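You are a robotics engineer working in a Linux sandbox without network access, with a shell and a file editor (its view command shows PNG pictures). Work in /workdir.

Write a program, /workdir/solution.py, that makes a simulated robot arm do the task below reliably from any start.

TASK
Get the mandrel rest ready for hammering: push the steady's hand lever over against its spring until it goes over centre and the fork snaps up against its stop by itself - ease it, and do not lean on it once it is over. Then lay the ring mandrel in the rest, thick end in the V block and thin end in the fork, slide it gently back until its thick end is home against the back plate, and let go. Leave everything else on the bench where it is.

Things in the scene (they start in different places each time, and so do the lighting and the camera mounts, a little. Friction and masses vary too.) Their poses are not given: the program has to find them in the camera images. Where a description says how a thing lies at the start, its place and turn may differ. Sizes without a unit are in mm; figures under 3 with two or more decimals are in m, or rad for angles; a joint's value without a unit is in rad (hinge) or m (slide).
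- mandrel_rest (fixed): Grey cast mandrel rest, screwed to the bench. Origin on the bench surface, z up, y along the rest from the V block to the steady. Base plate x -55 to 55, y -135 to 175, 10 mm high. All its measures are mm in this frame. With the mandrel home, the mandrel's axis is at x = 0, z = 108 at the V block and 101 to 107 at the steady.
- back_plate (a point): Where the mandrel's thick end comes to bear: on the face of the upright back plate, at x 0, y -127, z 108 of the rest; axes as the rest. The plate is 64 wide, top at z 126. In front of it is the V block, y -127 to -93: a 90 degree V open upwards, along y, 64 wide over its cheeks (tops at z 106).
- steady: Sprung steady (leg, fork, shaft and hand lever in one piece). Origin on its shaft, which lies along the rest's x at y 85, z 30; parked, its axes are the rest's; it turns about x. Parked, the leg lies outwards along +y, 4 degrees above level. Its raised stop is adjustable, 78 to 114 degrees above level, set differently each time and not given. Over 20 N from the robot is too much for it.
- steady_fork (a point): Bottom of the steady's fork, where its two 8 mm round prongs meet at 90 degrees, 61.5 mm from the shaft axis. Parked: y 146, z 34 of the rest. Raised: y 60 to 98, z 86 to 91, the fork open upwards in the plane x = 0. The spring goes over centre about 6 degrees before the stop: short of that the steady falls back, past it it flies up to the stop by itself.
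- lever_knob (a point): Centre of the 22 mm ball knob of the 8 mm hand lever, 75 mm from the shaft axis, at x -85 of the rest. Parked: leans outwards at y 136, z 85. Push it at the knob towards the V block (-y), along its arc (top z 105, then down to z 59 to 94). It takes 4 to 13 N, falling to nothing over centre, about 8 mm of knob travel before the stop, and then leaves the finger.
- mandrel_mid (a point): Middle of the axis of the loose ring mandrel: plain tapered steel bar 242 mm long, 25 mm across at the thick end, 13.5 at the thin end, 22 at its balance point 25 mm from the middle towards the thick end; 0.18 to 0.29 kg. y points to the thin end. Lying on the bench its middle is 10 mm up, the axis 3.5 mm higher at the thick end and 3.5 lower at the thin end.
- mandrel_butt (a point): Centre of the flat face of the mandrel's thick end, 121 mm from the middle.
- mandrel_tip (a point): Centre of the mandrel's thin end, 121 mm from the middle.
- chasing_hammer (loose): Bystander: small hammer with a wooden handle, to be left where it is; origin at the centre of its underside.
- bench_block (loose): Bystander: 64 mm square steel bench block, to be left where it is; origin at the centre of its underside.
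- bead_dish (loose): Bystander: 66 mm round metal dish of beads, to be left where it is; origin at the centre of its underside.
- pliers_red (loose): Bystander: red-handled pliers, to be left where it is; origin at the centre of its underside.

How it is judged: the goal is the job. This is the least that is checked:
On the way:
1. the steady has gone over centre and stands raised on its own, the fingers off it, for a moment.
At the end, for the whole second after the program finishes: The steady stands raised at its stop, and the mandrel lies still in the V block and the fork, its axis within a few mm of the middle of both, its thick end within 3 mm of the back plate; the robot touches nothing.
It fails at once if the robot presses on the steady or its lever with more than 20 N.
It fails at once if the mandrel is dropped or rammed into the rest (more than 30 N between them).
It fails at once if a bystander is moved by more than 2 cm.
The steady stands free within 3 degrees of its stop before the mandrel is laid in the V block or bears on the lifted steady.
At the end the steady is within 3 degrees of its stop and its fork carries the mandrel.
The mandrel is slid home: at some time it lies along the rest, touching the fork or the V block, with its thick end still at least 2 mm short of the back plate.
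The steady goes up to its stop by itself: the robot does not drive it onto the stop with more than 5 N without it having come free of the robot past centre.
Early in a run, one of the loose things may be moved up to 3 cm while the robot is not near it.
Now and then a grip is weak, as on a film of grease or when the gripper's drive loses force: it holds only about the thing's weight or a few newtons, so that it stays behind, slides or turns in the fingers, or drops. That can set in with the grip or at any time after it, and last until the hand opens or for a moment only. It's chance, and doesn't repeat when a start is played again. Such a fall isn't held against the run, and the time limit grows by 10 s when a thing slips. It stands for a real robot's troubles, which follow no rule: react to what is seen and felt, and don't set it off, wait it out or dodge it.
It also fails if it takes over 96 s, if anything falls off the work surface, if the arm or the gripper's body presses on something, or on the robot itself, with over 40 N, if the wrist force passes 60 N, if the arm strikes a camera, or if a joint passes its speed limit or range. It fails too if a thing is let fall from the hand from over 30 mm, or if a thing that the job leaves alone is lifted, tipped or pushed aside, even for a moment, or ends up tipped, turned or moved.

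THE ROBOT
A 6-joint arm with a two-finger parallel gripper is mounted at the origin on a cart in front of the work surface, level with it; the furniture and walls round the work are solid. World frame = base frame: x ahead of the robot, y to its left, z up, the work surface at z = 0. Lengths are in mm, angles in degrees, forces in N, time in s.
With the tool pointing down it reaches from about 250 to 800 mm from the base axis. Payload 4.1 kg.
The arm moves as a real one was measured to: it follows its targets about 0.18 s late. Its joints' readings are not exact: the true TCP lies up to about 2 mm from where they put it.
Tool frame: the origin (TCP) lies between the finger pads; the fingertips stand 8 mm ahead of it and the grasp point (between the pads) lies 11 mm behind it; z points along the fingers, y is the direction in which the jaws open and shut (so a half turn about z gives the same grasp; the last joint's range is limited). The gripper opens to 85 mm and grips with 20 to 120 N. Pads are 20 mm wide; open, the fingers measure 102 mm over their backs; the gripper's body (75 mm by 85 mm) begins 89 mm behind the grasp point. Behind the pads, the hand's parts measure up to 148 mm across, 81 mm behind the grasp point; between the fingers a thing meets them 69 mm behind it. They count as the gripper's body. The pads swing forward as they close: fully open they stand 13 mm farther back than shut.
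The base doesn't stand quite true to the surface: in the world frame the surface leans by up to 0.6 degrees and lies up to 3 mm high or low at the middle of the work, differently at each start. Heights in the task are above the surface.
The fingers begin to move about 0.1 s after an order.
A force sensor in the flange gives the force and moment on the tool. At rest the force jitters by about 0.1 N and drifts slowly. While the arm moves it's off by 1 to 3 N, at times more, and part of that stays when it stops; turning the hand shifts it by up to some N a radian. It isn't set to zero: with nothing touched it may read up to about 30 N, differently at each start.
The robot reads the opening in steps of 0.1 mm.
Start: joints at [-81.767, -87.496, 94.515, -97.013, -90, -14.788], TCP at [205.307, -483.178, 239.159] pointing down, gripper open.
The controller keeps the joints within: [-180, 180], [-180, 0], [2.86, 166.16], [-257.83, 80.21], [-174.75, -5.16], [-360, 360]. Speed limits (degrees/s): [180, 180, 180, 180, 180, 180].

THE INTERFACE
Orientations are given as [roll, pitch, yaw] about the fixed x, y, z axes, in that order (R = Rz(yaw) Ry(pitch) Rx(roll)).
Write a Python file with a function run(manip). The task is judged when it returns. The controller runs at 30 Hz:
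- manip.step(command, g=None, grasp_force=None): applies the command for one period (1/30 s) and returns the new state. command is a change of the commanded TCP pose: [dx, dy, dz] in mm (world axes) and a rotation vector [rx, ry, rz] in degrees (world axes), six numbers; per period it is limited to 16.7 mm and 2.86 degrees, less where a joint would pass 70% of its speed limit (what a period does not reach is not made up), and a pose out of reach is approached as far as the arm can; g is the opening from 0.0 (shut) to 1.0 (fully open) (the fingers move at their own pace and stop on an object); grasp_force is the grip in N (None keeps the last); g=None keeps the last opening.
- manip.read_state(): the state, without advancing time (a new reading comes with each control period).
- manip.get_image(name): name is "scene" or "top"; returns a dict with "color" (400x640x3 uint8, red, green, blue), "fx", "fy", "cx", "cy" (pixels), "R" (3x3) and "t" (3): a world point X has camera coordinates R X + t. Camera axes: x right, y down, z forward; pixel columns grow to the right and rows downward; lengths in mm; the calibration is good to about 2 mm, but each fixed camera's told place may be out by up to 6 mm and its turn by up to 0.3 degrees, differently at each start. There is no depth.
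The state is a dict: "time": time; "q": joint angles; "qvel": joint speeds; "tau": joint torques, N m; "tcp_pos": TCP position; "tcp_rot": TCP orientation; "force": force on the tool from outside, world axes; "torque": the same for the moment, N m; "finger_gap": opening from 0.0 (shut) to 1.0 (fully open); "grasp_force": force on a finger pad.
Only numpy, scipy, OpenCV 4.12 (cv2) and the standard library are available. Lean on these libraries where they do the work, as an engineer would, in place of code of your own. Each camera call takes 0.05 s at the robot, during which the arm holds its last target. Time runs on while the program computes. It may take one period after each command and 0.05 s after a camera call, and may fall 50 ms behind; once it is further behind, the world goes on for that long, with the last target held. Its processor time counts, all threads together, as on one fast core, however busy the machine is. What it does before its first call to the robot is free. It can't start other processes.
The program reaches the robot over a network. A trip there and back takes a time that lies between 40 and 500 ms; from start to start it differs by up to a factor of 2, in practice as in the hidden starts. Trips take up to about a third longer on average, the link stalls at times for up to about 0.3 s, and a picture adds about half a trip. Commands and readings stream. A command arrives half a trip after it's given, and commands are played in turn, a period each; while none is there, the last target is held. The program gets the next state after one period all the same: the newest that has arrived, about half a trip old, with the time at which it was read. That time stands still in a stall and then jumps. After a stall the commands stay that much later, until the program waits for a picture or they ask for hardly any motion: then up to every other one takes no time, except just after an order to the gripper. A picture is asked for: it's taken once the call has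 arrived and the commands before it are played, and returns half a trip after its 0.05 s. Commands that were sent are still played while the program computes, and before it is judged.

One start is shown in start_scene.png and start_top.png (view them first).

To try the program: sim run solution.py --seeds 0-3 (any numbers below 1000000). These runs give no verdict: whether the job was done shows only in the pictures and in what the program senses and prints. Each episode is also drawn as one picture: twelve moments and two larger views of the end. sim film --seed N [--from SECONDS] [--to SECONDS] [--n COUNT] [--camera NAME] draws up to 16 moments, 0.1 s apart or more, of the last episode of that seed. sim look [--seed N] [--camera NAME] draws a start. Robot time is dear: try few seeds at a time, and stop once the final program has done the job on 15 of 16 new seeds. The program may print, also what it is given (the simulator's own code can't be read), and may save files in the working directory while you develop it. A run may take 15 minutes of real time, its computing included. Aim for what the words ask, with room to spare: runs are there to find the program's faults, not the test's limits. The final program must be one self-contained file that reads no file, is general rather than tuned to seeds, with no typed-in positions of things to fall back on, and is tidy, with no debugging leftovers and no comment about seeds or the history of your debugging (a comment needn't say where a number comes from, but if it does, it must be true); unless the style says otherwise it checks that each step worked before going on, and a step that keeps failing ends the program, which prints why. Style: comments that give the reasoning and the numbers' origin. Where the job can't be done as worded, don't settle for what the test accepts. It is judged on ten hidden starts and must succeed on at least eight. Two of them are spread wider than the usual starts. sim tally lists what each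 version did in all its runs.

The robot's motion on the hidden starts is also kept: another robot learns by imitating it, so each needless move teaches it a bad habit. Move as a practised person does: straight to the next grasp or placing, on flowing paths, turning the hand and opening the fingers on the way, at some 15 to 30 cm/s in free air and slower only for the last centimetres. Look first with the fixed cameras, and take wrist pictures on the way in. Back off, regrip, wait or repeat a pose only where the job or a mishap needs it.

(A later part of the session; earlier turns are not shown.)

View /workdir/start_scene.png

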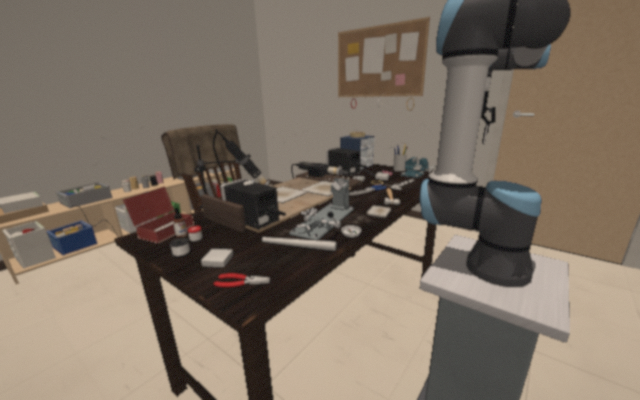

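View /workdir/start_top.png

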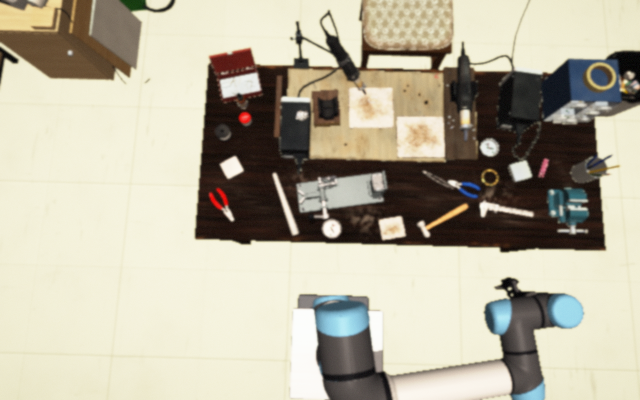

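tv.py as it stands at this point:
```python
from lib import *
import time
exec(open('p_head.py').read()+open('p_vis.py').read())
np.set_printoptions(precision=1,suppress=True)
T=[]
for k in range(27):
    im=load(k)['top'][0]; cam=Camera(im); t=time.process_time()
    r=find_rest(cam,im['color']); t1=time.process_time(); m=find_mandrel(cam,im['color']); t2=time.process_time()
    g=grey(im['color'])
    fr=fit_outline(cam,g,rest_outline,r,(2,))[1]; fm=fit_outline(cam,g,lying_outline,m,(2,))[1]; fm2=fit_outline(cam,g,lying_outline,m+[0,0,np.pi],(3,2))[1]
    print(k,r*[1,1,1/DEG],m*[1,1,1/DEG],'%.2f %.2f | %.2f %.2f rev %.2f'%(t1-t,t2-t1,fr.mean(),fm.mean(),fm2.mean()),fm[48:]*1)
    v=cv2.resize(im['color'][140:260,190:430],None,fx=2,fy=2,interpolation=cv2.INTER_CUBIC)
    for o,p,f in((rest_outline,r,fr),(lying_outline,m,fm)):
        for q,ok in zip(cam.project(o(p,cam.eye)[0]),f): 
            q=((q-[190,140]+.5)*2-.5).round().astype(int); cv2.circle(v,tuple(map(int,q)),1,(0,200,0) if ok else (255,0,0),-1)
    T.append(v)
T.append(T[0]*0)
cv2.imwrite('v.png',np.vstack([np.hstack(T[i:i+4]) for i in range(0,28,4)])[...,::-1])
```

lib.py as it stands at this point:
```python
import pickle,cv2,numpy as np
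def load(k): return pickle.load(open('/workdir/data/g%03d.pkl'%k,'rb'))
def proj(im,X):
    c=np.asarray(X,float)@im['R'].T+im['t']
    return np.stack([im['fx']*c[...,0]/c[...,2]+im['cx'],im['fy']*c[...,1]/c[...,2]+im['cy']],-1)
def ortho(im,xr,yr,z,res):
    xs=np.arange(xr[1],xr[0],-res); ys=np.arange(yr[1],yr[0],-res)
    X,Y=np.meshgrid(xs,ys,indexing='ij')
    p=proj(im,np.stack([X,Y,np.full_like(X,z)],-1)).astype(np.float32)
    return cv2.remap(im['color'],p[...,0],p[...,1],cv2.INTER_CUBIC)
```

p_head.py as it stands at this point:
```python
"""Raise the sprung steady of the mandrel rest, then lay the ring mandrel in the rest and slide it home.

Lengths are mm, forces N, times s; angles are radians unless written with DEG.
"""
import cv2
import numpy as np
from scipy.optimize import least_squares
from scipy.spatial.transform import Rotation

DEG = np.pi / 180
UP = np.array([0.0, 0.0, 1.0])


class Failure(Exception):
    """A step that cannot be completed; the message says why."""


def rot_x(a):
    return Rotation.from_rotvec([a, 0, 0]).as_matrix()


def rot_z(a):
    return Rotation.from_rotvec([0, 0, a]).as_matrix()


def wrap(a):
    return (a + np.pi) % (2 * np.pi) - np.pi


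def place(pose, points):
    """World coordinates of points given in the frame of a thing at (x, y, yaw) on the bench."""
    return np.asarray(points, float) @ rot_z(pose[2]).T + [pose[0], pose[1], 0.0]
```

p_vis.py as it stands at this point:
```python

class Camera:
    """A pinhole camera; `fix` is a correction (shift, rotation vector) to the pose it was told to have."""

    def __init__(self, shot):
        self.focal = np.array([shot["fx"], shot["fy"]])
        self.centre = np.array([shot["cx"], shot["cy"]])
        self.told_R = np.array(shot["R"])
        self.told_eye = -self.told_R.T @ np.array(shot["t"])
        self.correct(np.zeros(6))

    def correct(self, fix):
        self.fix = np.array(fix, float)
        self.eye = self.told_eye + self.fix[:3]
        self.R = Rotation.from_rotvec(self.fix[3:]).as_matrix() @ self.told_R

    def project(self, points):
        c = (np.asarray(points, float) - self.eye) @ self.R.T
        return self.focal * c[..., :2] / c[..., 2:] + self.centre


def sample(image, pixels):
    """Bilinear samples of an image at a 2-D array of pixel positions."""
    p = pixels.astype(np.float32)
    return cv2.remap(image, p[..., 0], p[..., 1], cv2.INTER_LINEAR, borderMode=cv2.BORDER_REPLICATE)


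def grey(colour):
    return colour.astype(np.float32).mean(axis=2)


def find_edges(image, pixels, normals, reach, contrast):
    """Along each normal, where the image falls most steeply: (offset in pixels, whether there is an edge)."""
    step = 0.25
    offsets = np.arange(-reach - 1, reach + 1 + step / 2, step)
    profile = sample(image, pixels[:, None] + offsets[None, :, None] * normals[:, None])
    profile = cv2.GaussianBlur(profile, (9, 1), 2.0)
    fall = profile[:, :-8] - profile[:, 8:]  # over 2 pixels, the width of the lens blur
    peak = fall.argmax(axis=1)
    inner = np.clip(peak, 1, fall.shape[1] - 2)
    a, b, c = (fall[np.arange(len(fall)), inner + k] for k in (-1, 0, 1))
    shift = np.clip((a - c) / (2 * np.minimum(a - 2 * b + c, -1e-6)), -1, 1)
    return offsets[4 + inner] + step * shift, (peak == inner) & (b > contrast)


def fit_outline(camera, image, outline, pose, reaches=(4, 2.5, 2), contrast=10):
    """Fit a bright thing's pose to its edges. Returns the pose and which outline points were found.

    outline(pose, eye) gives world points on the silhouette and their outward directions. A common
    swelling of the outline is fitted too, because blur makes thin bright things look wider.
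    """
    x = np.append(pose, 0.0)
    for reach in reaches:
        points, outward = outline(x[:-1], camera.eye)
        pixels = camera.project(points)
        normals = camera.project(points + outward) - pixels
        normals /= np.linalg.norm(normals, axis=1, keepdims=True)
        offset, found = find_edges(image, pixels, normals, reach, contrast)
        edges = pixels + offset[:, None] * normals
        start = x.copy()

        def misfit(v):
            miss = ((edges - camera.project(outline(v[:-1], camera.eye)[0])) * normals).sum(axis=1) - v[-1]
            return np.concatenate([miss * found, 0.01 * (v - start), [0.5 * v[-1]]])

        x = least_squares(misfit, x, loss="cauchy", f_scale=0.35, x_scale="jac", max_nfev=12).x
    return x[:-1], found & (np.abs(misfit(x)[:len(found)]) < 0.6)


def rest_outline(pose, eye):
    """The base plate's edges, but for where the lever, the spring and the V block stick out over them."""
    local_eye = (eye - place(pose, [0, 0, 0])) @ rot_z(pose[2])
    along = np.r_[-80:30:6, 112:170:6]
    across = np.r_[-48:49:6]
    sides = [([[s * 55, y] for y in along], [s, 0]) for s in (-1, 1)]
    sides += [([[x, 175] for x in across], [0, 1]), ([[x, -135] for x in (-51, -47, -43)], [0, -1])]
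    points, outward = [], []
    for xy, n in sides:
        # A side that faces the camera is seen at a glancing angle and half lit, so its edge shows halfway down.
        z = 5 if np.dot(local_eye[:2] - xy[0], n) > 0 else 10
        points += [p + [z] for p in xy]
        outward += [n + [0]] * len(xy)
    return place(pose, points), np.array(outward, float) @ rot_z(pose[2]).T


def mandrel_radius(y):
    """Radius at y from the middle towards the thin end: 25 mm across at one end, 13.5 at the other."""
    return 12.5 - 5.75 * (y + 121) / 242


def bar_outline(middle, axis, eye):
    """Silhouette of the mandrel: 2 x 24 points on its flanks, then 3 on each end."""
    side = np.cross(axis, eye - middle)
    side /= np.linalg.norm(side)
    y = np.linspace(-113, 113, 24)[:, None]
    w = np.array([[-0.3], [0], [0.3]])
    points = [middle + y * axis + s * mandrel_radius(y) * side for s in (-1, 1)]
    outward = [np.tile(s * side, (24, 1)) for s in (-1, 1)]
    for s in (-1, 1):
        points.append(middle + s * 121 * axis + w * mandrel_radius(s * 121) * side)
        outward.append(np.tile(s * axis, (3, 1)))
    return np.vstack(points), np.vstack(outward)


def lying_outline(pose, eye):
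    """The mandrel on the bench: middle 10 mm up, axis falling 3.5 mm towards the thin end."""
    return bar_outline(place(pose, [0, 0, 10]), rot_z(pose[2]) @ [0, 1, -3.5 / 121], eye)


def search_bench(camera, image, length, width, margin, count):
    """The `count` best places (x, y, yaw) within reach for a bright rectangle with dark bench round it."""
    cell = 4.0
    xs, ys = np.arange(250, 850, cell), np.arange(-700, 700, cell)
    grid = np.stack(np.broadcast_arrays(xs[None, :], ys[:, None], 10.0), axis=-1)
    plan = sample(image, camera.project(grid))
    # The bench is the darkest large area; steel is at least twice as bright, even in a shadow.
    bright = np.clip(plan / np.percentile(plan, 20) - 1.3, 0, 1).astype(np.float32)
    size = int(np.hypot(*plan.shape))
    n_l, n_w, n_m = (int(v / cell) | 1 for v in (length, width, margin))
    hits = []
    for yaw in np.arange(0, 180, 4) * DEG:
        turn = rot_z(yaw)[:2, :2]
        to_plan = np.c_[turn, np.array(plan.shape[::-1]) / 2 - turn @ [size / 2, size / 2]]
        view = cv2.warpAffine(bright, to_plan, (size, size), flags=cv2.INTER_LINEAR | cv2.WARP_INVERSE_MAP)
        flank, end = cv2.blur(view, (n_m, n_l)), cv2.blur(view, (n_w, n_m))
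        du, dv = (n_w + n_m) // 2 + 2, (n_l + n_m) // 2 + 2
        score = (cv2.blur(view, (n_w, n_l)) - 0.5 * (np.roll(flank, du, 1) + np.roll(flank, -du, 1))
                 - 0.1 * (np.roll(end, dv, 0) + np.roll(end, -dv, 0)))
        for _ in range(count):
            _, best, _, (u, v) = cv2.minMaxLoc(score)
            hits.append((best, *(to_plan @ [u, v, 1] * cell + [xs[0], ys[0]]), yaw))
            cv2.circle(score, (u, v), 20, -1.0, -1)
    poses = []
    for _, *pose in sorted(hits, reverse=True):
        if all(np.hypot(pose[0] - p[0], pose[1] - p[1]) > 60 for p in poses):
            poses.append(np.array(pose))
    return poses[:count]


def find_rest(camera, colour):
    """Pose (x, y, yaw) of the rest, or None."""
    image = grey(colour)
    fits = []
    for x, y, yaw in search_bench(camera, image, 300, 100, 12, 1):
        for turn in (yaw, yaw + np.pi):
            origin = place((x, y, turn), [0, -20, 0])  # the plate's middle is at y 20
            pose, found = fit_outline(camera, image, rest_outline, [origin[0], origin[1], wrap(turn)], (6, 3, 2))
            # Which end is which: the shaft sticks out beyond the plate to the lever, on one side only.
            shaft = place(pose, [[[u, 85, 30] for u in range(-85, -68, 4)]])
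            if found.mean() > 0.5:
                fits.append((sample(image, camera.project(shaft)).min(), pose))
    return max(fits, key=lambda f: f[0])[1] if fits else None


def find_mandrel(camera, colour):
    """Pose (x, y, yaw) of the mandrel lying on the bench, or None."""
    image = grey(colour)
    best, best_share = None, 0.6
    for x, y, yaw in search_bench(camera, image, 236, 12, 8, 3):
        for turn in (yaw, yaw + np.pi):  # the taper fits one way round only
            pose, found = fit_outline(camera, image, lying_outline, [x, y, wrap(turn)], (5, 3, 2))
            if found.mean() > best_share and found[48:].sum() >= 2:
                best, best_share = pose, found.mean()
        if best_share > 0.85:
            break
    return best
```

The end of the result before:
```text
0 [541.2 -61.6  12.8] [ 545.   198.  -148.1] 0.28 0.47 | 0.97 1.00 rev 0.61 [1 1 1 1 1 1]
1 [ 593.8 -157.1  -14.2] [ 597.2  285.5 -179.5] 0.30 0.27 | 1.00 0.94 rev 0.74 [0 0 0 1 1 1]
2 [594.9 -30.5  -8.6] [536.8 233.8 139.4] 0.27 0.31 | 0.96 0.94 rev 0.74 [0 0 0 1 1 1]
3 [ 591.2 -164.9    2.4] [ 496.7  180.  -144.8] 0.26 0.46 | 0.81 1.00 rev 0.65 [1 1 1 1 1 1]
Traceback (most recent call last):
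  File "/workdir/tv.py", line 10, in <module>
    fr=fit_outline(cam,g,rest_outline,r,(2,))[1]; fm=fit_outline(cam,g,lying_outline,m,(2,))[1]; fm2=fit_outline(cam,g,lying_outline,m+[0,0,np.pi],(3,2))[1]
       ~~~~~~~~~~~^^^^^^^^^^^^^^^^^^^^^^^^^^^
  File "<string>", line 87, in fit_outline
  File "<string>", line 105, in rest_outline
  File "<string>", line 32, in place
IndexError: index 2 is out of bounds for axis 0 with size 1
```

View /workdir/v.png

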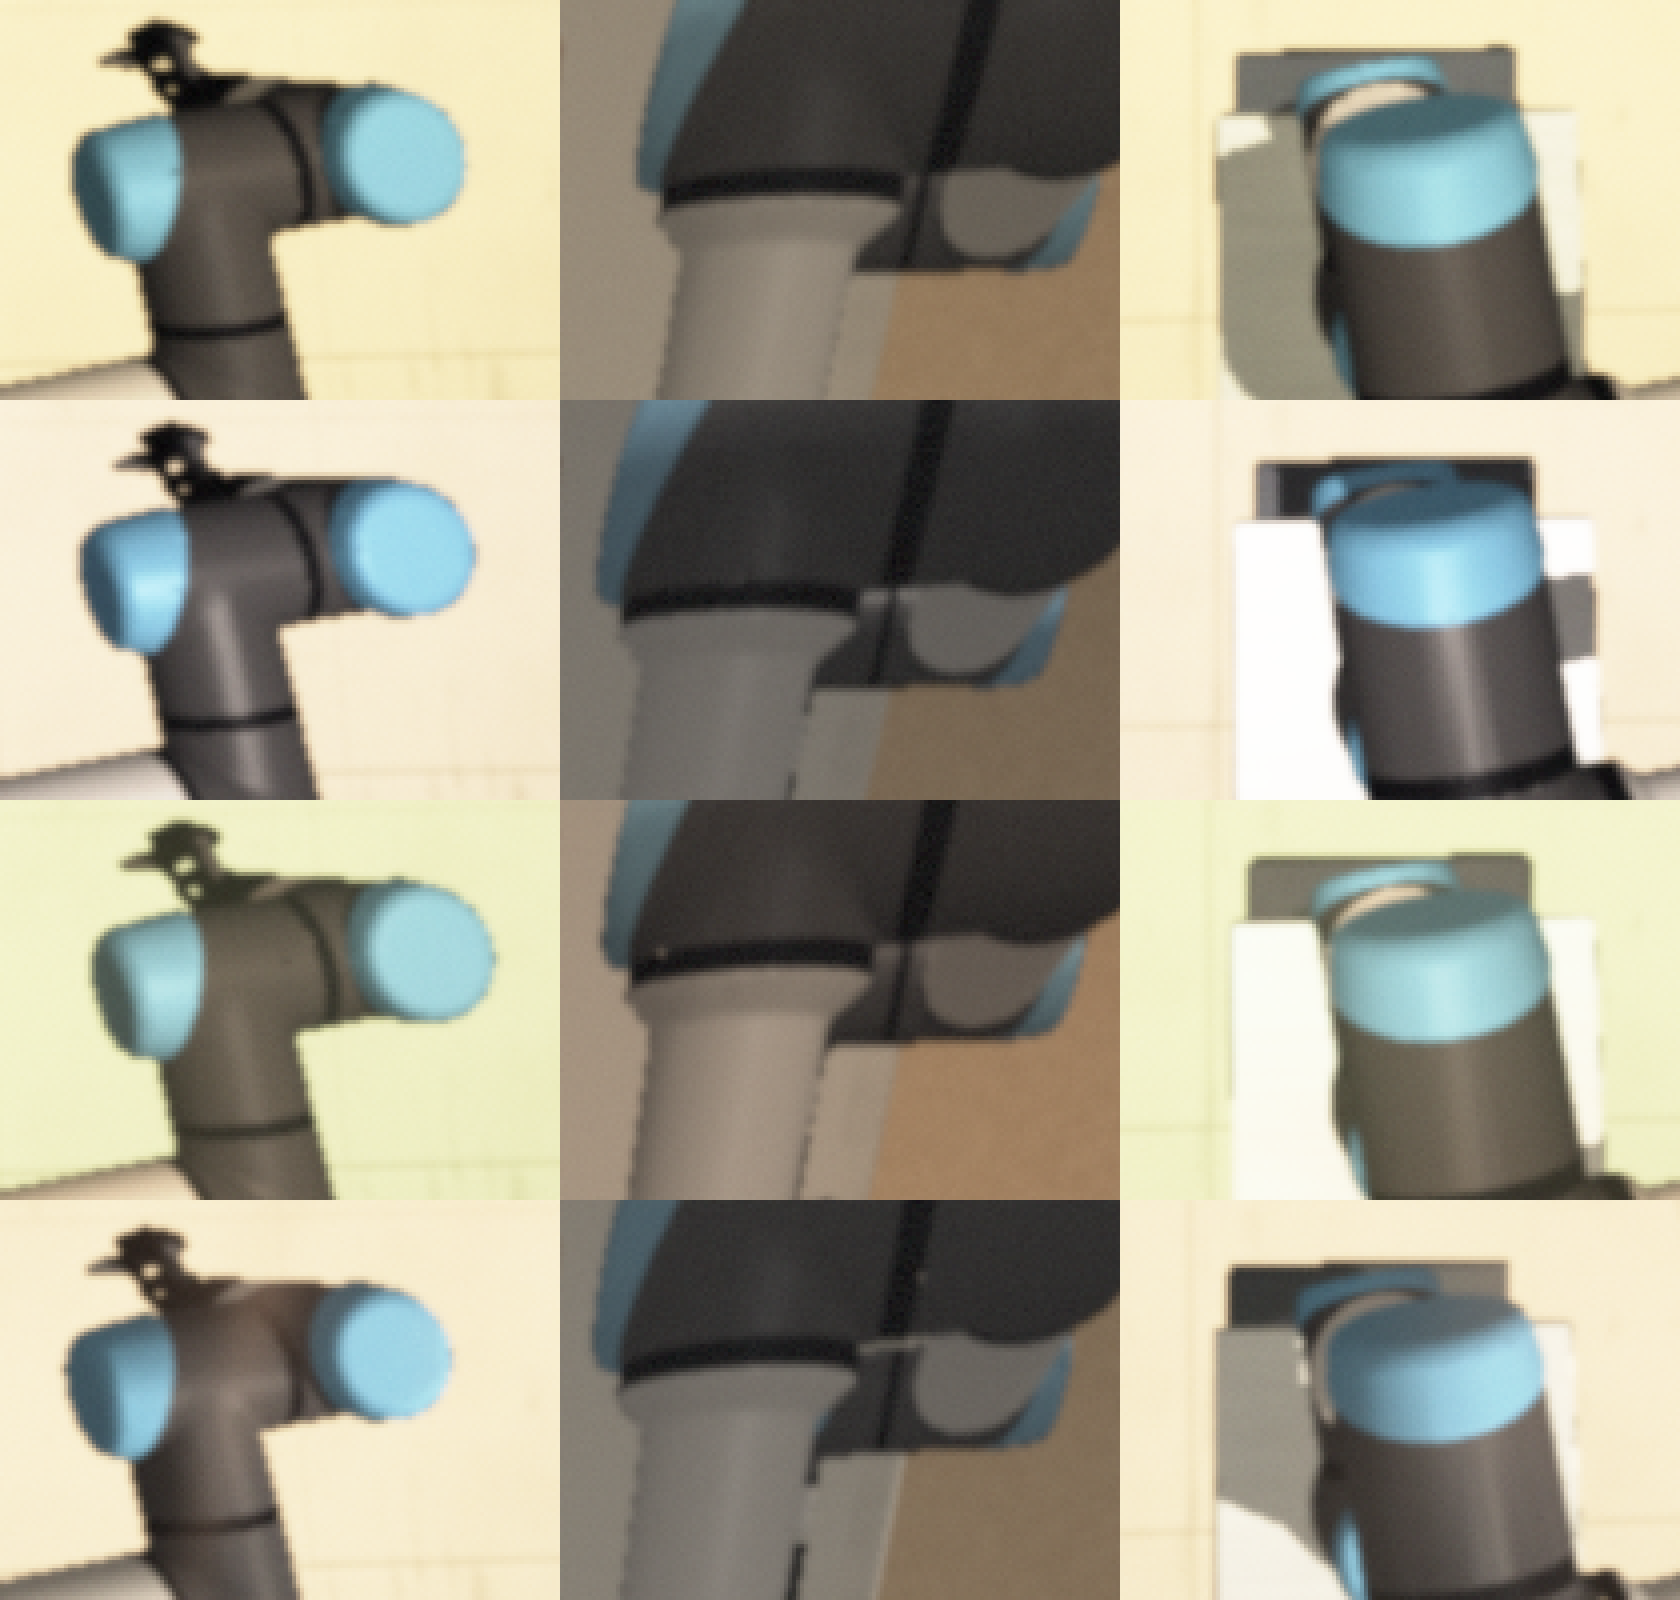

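```bash
cd /workdir; python3 - <<'E'
s=open('p_head.py').read()
s=s.replace('''    return Rotation.from_rotvec([a, 0, 0]).as_matrix()''','''    c, s = np.cos(a), np.sin(a)
    return np.array([[1, 0, 0], [0, c, -s], [0, s, c]])''').replace('''    return Rotation.from_rotvec([0, 0, a]).as_matrix()''','''    c, s = np.cos(a), np.sin(a)
    return np.array([[c, -s, 0], [s, c, 0], [0, 0, 1]])''')
open('p_head.py','w').write(s)
s=open('p_vis.py').read()
s=s.replace('''        points.append(middle + s * 121 * axis + w * mandrel_radius(s * 121) * side)
''','''        # An end that faces away from the camera shows as its nearer rim.
        end = middle + s * 121 * axis
        rim = np.cross(side, axis) * (s * axis @ (eye - end) < 0)
        points.append(end + (w * side + rim) * mandrel_radius(s * 121))
''')
a=s.index('def search_bench'); b=s.index('def find_rest')
s=s[:a]+'''def search_bench(camera, image, length, width, margin, count):
    """The `count` best places (x, y, yaw) within reach for a bright rectangle with dark bench round it."""
    cell = 5.0
    xs, ys = np.arange(250, 850, cell), np.arange(-700, 700, cell)
    grid = np.stack(np.broadcast_arrays(xs[None, :], ys[:, None], 10.0), axis=-1)
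    plan = sample(image, camera.project(grid))
    # The bench is the darkest large area; steel is about twice as bright even in a shadow.
    bright = (255 * np.clip(plan / np.percentile(plan, 20) - 1.3, 0, 1)).astype(np.uint8)
    n_l, n_w, n_m = (int(v / cell) | 1 for v in (length, width, margin))
    du, dv = (n_w + n_m) // 2 + 1, (n_l + n_m) // 2 + 2
    hits = []
    for yaw in np.arange(0, 180, 4) * DEG:
        turn = rot_z(yaw)[:2, :2]
        size = (np.abs(turn) @ plan.shape[::-1]).astype(int)
        to_plan = np.c_[turn, np.array(plan.shape[::-1]) / 2 - turn @ size / 2]
        view = cv2.warpAffine(bright, to_plan, size.tolist(), flags=cv2.INTER_LINEAR | cv2.WARP_INVERSE_MAP)
        inside, flank, end = (cv2.blur(view, k).astype(np.float32) for k in ((n_w, n_l), (n_m, n_l), (n_w, n_m)))
        score = (inside - 0.5 * (np.roll(flank, du, 1) + np.roll(flank, -du, 1))
                 - 0.15 * (np.roll(end, dv, 0) + np.roll(end, -dv, 0)))
        for _ in range(count):
            _, best, _, (u, v) = cv2.minMaxLoc(score)
            hits.append((best, *(to_plan @ [u, v, 1] * cell + [xs[0], ys[0]]), yaw))
            cv2.circle(score, (u, v), 16, -255.0, -1)
    poses = []
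    for _, *pose in sorted(hits, reverse=True):
        if all(np.hypot(pose[0] - p[0], pose[1] - p[1]) > 60 for p in poses):
            poses.append(np.array(pose))
    return poses[:count]


'''+s[b:]
s=s.replace('''    fits = []
    for x, y, yaw in search_bench(camera, image, 300, 100, 12, 1):
''','''    for x, y, yaw in search_bench(camera, image, 305, 105, 5, 4):
        fits = []
''').replace('''            if found.mean() > 0.5:
                fits.append((sample(image, camera.project(shaft)).min(), pose))
    return max(fits, key=lambda f: f[0])[1] if fits else None
''','''            fits.append((sample(image, camera.project(shaft)).min(), found.mean(), pose))
        _, share, pose = max(fits, key=lambda f: f[0])
        if share > 0.6:
            return pose
    return None
''').replace('236, 12, 8, 3','236, 15, 5, 3')
s=s.replace('''        def misfit(v):
            miss = ((edges - camera.project(outline(v[:-1], camera.eye)[0])) * normals).sum(axis=1) - v[-1]
            return np.concatenate([miss * found, 0.01 * (v - start), [0.5 * v[-1]]])

        x = least_squares(misfit, x, loss="cauchy", f_scale=0.35, x_scale="jac", max_nfev=12).x
    return x[:-1], found & (np.abs(misfit(x)[:len(found)]) < 0.6)
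''','''        def misfit(v):
            miss = ((edges - camera.project(outline(v[:-1], camera.eye)[0])) * normals).sum(axis=1) - v[-1]
            return np.concatenate([miss * found, 0.01 * (v - start), [0.5 * v[-1]]])

        # Over a few pixels the problem is linear, which saves drawing the outline at every iteration.
        at_start, slope = misfit(x), approx_fprime(x, misfit, 1e-5)
        fit = least_squares(lambda d: at_start + slope @ d, 0 * x, lambda d: slope.copy(), loss="cauchy",
                            f_scale=0.35, x_scale=100 / np.linalg.norm(slope, axis=0), ftol=1e-4)
        x = x + fit.x
    return x[:-1], found & (np.abs(fit.fun[:len(found)]) < 0.6)
''')
open('p_vis.py','w').write(s)
s=open('p_head.py').read().replace('import least_squares','import approx_fprime, least_squares');open('p_head.py','w').write(s)
E
OMP_NUM_THREADS=1 python3 tv.py
```

View /workdir/v.png

```text
0 [541.2 -61.6  12.8] [ 468.8 -358.3   15.8] 0.23 0.16 | 0.97 0.70 rev 0.46 [1 1 1 0 0 0]
Traceback (most recent call last):
  File "/workdir/tv.py", line 10, in <module>
    fr=fit_outline(cam,g,rest_outline,r,(2,))[1]; fm=fit_outline(cam,g,lying_outline,m,(2,))[1]; fm2=fit_outline(cam,g,lying_outline,m+[0,0,np.pi],(3,2))[1]
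       ~~~~~~~~~~~^^^^^^^^^^^^^^^^^^^^^^^^^^^
  File "<string>", line 89, in fit_outline
  File "<string>", line 111, in rest_outline
  File "<string>", line 34, in place
IndexError: index 2 is out of bounds for axis 0 with size 1
```

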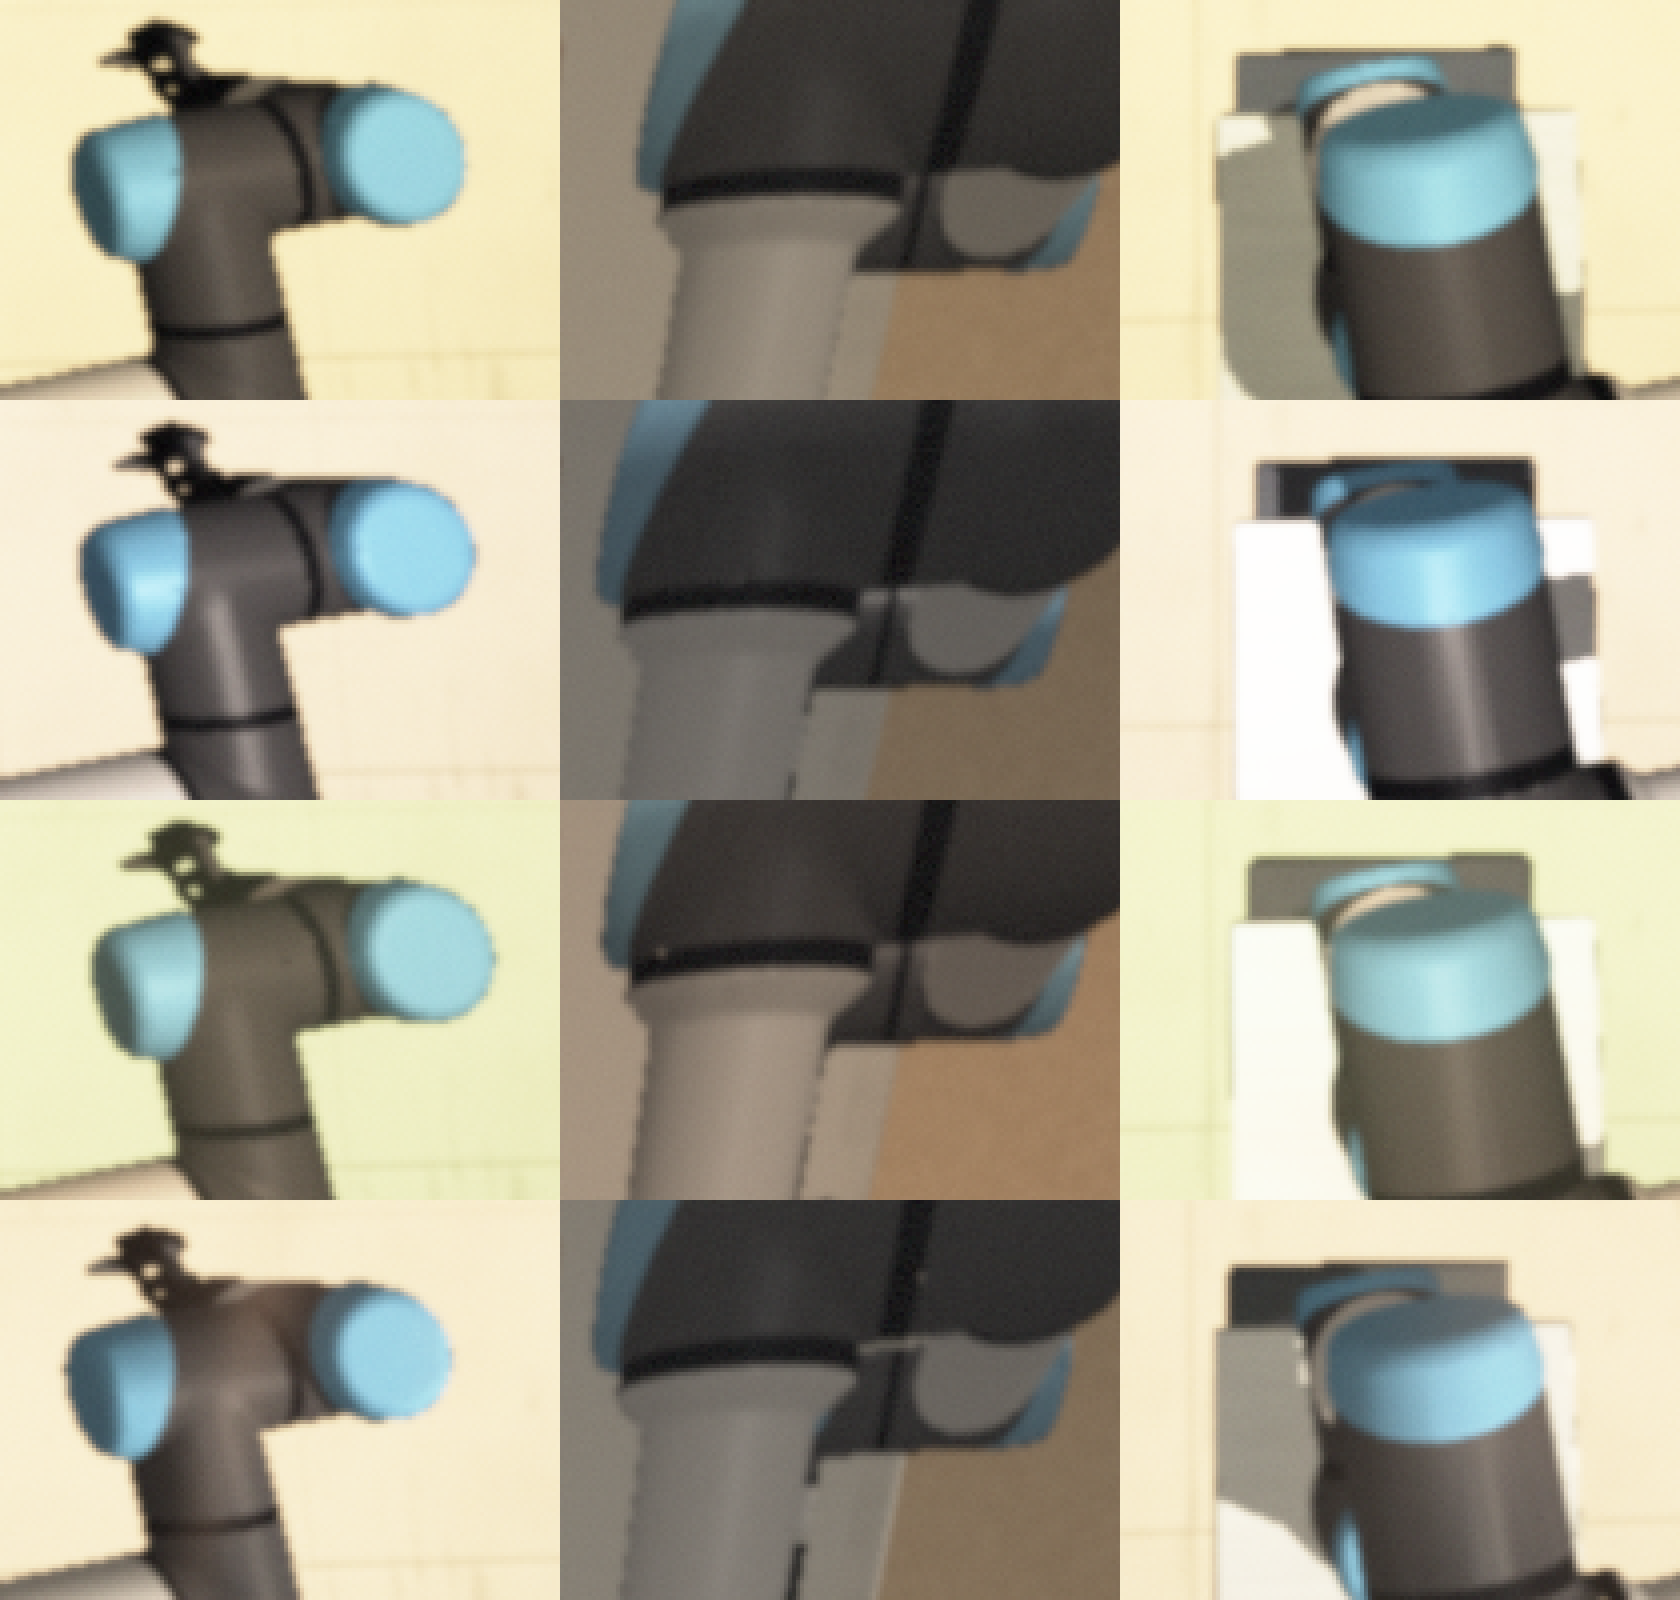

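```bash
cd /workdir; python3 - <<'E'
s=open('p_vis.py').read()
s=s.replace('''        view = cv2.warpAffine(bright, to_plan, size.tolist(), flags=cv2.INTER_LINEAR | cv2.WARP_INVERSE_MAP)''','''        view = cv2.warpAffine(bright, to_plan, size.tolist(), flags=cv2.INTER_LINEAR | cv2.WARP_INVERSE_MAP,
                              borderValue=255)''')
open('p_vis.py','w').write(s)
E
OMP_NUM_THREADS=1 python3 tv.py
```

```text
0 [541.2 -61.6  12.8] [ 468.8 -358.3   15.8] 0.12 0.23 | 0.97 0.70 rev 0.46 [1 1 1 0 0 0]
1 [ 593.8 -157.1  -14.2] [ 477.6 -387.5   20. ] 0.19 0.22 | 1.00 0.72 rev 0.48 [0 0 0 1 1 1]
Traceback (most recent call last):
  File "/workdir/tv.py", line 10, in <module>
    fr=fit_outline(cam,g,rest_outline,r,(2,))[1]; fm=fit_outline(cam,g,lying_outline,m,(2,))[1]; fm2=fit_outline(cam,g,lying_outline,m+[0,0,np.pi],(3,2))[1]
       ~~~~~~~~~~~^^^^^^^^^^^^^^^^^^^^^^^^^^^
  File "<string>", line 89, in fit_outline
  File "<string>", line 111, in rest_outline
  File "<string>", line 34, in place
IndexError: index 2 is out of bounds for axis 0 with size 1
```

```bash
cd /workdir; python3 - <<'E'
from lib import *
exec(open('p_head.py').read()+open('p_vis.py').read())
np.set_printoptions(precision=1,suppress=True)
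for k in (0,1,2):
    im=load(k)['top'][0]; cam=Camera(im); g=grey(im['color'])
    print([p*[1,1,1/DEG] for p in search_bench(cam,g,305,105,5,4)],[p*[1,1,1/DEG] for p in search_bench(cam,g,236,15,5,4)])
    xs, ys = np.arange(250, 850, 5), np.arange(-700, 700, 5)
    grid = np.stack(np.broadcast_arrays(xs[None, :], ys[:, None], 10.0), axis=-1)
    plan = sample(g, cam.project(grid)); print(np.percentile(plan,[5,10,20,30,40]))
    print(fit_outline(cam,g,lying_outline,[545,198,-148*DEG],(5,3,2)))
E
```

```text
[array([552.7, -72.8,   8. ]), array([580.9, 423.1,  96. ]), array([ 747.6, -424.8,    4. ]), array([516.7,  56.3,  24. ])] [array([ 611.9, -383.3,  156. ]), array([ 472.7, -365.5,   16. ]), array([521.4, 434.5, 128. ]), array([ 615., -455.,    0.])]
[20.4 22.2 25.1 29.1 44. ]
(array([544.9, 198.1,  -2.6]), array([ True,  True,  True,  True,  True,  True,  True,  True,  True,
        True,  True,  True,  True,  True,  True,  True,  True,  True,
        True,  True,  True,  True,  True,  True,  True,  True,  True,
        True,  True,  True,  True,  True,  True,  True,  True,  True,
        True,  True,  True,  True,  True,  True,  True,  True,  True,
        True,  True,  True,  True,  True,  True,  True,  True,  True]))
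[array([ 753.6, -439.4,    4. ]), array([567.6, 406.6,  96. ]), array([ 593.8, -137.4,  164. ]), array([ 455., -300.,    0.])] [array([ 617.4, -389.8,  152. ]), array([ 474.9, -378.5,   20. ]), array([507.9, 411.2, 128. ]), array([605., 290.,   0.])]
[23.2 24.9 28.2 33.5 50.2]
(array([566.5, 208.9,  -2.8]), array([False, False, False, False, False, False, False, False, False,
       False, False, False, False, False, False, False, False, False,
       False, False,  True, False, False, False, False, False, False,
       False, False, False, False, False, False, False, False, False,
       False, False, False, False, False,  True, False, False, False,
       False, False, False, False, False, False, False, False, False]))
[array([572.7, 255.6, 120. ]), array([ 758.3, -434. ,    4. ]), array([630.4, 286.4, 108. ]), array([750., -35.,   0.])] [array([ 621.1, -387.4,  156. ]), array([ 480.5, -393.5,   36. ]), array([533.9, 237.3, 144. ]), array([501.9, 428.9, 124. ])]
[20.9 22.8 25.9 30.5 44.9]
(array([542.2, 206. ,  -2.7]), array([False, False, False, False, False, False, False, False, False,
       False,  True, False, False, False, False, False, False, False,
       False,  True, False, False,  True,  True, False, False, False,
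       False, False, False, False, False, False,  True, False, False,
       False, False, False, False, False, False, False,  True, False,
       False, False, False, False, False, False,  True,  True,  True]))
```

```bash
cd /workdir; python3 - <<'E'
s=open('p_vis.py').read()
s=s.replace('''    # The bench is the darkest large area; steel is about twice as bright even in a shadow.
    bright = (255 * np.clip(plan / np.percentile(plan, 20) - 1.3, 0, 1)).astype(np.uint8)''','''    # The bench is the darkest large area: its grain stays below twice that level, lit steel is above four times.
    bright = (255 * np.clip((plan / np.percentile(plan, 20) - 1.7) / 2.5, 0, 1)).astype(np.uint8)''')
s=s.replace("du, dv = (n_w + n_m) // 2 + 1,","du, dv = (n_w + n_m) // 2 + 2,")
open('p_vis.py','w').write(s)
E
python3 - <<'E'
from lib import *
exec(open('p_head.py').read()+open('p_vis.py').read())
np.set_printoptions(precision=0,suppress=True,linewidth=200)
for k in range(27):
    im=load(k)['top'][0]; cam=Camera(im); g=grey(im['color'])
    print(k,*[p*[1,1,1/DEG] for p in search_bench(cam,g,305,105,5,3)],'|',*[p*[1,1,1/DEG] for p in search_bench(cam,g,236,15,5,3)])
E
OMP_NUM_THREADS=1 python3 tv.py
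```

```text
0 [541. -43.  12.] [ 559. -126.   12.] [516.  47.  16.] | [543. 199.  32.] [ 474. -370.   16.] [ 508. -706.  176.]
1 [ 599. -139.  164.] [ 581. -217.  164.] [617. -55. 168.] | [595. 290.   0.] [ 475. -379.   20.] [ 513. -712.  176.]
2 [597.  -9. 172.] [585. -93. 172.] [613.  69. 172.] | [536. 237. 140.] [ 481. -393.   36.] [ 520. -675.    0.]
3 [ 590. -125.    0.] [ 598. -220.    4.] [585. -40.   4.] | [496. 180.  36.] [ 471. -390.   28.] [ 513. -712.  176.]
4 [604. -47. 168.] [ 585. -135.  168.] [ 310. -700.    0.] | [497. 285.  40.] [ 471. -379.   28.] [ 503. -711.  176.]
5 [583.  -2. 172.] [594.  82. 172.] [571. -86. 172.] | [525. 293. 144.] [ 459. -380.   24.] [ 508. -706.  176.]
6 [580. -45.   0.] [ 580. -135.    0.] [575.  35.   0.] | [449. 367. 160.] [ 518. -712.  176.] [ 482. -387.   36.]
7 [590. -25.   0.] [ 590. -110.    0.] [585.  55.   0.] | [520. 266.   8.] [ 476. -396.   36.] [ 518. -712.  176.]
8 [ 580. -106.    4.] [ 585. -185.    0.] [580.  10.   0.] | [530. 164.  68.] [ 472. -399.   36.] [ 515. -680.    0.]
9 [565. -16.   8.] [581. -94.   8.] [559.  64.   8.] | [470. 238. 152.] [ 448. -436.    4.] [ 518. -712.  176.]
10 [600. -41. 168.] [ 588. -121.  168.] [612.  38. 168.] | [480. 248. 176.] [ 467. -381.   28.] [ 522. -615.  172.]
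11 [ 590. -105.    0.] [ 590. -190.    0.] [ 310. -700.    0.] | [524. 160. 176.] [ 460. -390.   36.] [ 503. -711.  176.]
12 [577.  69. 172.] [566. -15. 172.] [594. 148. 172.] | [460. 330.   0.] [ 484. -375.   20.] [ 515. -675.    0.]
13 [ 599. -136.  172.] [ 587. -220.  172.] [605. -56. 172.] | [539. 238.   8.] [ 488. -370.   36.] [ 530. -590.  172.]
14 [565. -91.   8.] [ 577. -175.    8.] [549.  -5.  12.] | [538. 274. 156.] [ 440. -387.    8.] [ 513. -712.  176.]
15 [598. -51. 168.] [ 580. -134.  168.] [ 310. -700.    0.] | [556. 174. 140.] [ 528. -573.  168.] [502. 100. 144.]
16 [598.   9. 176.] [592. -76. 176.] [604.  94. 176.] | [479. 179. 156.] [ 461. -395.   32.] [ 513. -712.  176.]
17 [594. -46. 176.] [ 588. -131.  176.] [600.  39. 176.] | [496. 402.  40.] [ 523. -572.  168.] [ 469. -376.   20.]
18 [592. -29. 168.] [610.  54. 168.] [ 575. -113.  168.] | [561. 294. 160.] [ 468. -378.   32.] [ 528. -573.  168.]
19 [605. -60.   0.] [ 605. -150.    0.] [602.  16.   4.] | [484. 215. 148.] [ 504. -371.   24.] [ 533. -571.  172.]
20 [590.   5.   0.] [595. -75.   0.] [590.  90.   0.] | [452. 268.  16.] [ 493. -381.   24.] [ 520. -685.    0.]
21 [588.   5. 164.] [605.  83. 164.] [765. -35.   0.] | [528. 296. 100.] [ 459. -409.    8.] [ 518. -712.  176.]
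22 [580. -31.   4.] [ 580. -120.    0.] [575.  45.   0.] | [557. 385.  36.] [ 463. -399.   32.] [ 515. -680.    0.]
23 [ 600. -116.  176.] [ 591. -195.  172.] [605. -31. 176.] | [585. 195. 172.] [ 472. -385.   20.] [ 513. -712.  176.]
24 [590.   5.   0.] [590. -80.   0.] [590.  90.   0.] | [444. 235. 160.] [ 467. -360.   24.] [ 523. -572.  168.]
25 [577.  -9. 176.] [ 570. -114.  176.] [ 310. -700.    0.] | [522. 320. 172.] [ 524. -600.  172.] [ 515. -680.    0.]
26 [600. -40.   0.] [605.  40.   0.] [ 310. -670.    0.] | [572. 258.   8.] [ 480. -385.   28.] [ 503. -711.  176.]
0 [541.2 -61.5  12.8] [ 544.9  198.1 -148.1] 0.11 0.12 | 0.97 1.00 rev 0.63 [1 1 1 1 1 1]
1 [ 593.8 -157.1  -14.2] [ 597.2  286.2 -179.5] 0.08 0.07 | 1.00 1.00 rev 0.67 [1 1 1 1 1 1]
2 [594.9 -30.5  -8.6] [537.3 234.4 139.4] 0.07 0.08 | 0.96 1.00 rev 0.63 [1 1 1 1 1 1]
3 [ 590.4 -145.     2.4] [ 496.7  180.  -144.8] 0.08 0.07 | 0.99 1.00 rev 0.63 [1 1 1 1 1 1]
4 [600.5 -67.3 -12.2] [ 498.   284.  -140.4] 0.11 0.12 | 0.99 1.00 rev 0.65 [1 1 1 1 1 1]
5 [580.1 -15.4  -6.4] [524.2 288.8 144.1] 0.08 0.07 | 0.99 1.00 rev 0.65 [1 1 1 1 1 1]
6 [580.  -64.4   2.7] [449.1 363.9 -18.9] 0.09 0.10 | 1.00 1.00 rev 0.65 [1 1 1 1 1 1]
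7 [587.6 -42.1  -0.1] [ 520.4  258.4 -171.9] 0.10 0.10 | 0.99 1.00 rev 0.63 [1 1 1 1 1 1]
8 [ 582.5 -127.7    2.9] [527.4 164.1  67. ] 0.12 0.11 | 1.00 1.00 rev 0.65 [1 1 1 1 1 1]
9 [569.4 -35.8   7.9] [470.7 239.2 152.7] 0.11 0.10 | 1.00 1.00 rev 0.65 [1 1 1 1 1 1]
10 [597.6 -54.1 -10.2] [477.5 247.  174.7] 0.13 0.07 | 1.00 1.00 rev 0.65 [1 1 1 1 1 1]
11 [ 585.3 -122.6   -1.1] [526.2 157.9 176.8] 0.08 0.06 | 0.99 1.00 rev 0.61 [1 1 1 1 1 1]
12 [575.3  51.3  -9.4] [462.2 330.2  -0. ] 0.05 0.07 | 0.97 1.00 rev 0.65 [1 1 1 1 1 1]
13 [ 594.6 -151.8   -7. ] [ 538.1  238.9 -171.1] 0.07 0.07 | 1.00 0.98 rev 0.63 [1 1 1 1 1 1]
14 [ 567.9 -110.    10.6] [537.8 268.8 156.4] 0.07 0.07 | 0.99 1.00 rev 0.65 [1 1 1 1 1 1]
15 [594.8 -66.  -13.1] [557.1 172.6 -38.9] 0.09 0.08 | 0.99 1.00 rev 0.65 [1 1 1 1 1 1]
16 [595.2 -11.2  -4.2] [477.6 178.  -24.6] 0.10 0.10 | 0.94 1.00 rev 0.63 [1 1 1 1 1 1]
17 [592.8 -63.2  -3.9] [ 496.8  400.8 -141. ] 0.11 0.10 | 0.99 1.00 rev 0.63 [1 1 1 1 1 1]
18 [586.9 -41.7 -12. ] [558.4 292.  -19.7] 0.10 0.10 | 1.00 1.00 rev 0.65 [1 1 1 1 1 1]
19 [603.7 -81.7   1.2] [481.7 212.9 148.9] 0.10 0.10 | 0.96 1.00 rev 0.63 [1 1 1 1 1 1]
20 [590.5 -20.2   1.1] [451.6 271.1  14.8] 0.10 0.10 | 0.97 1.00 rev 0.65 [1 1 1 1 1 1]
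21 [584.   -7.9 -13.8] [525.  293.4  99.9] 0.11 0.10 | 0.97 1.00 rev 0.65 [1 1 1 1 1 1]
22 [578.9 -53.7   3. ] [559.5 385.7  35.7] 0.10 0.10 | 1.00 1.00 rev 0.65 [1 1 1 1 1 1]
23 [ 594.9 -134.3   -4.6] [582.1 193.6  -7.8] 0.09 0.09 | 0.99 1.00 rev 0.65 [1 1 1 1 1 1]
24 [586.2 -19.8   0.2] [447.1 236.3 160.2] 0.10 0.11 | 0.99 0.98 rev 0.67 [0 1 1 1 1 1]
25 [573.6 -21.9  -3.4] [522.5 320.2  -8.8] 0.10 0.09 | 1.00 1.00 rev 0.63 [1 1 1 1 1 1]
26 [600.  -52.6  -1.2] [ 573.3  252.8 -172.9] 0.10 0.12 | 1.00 1.00 rev 0.63 [1 1 1 1 1 1]
```

View /workdir/v.png

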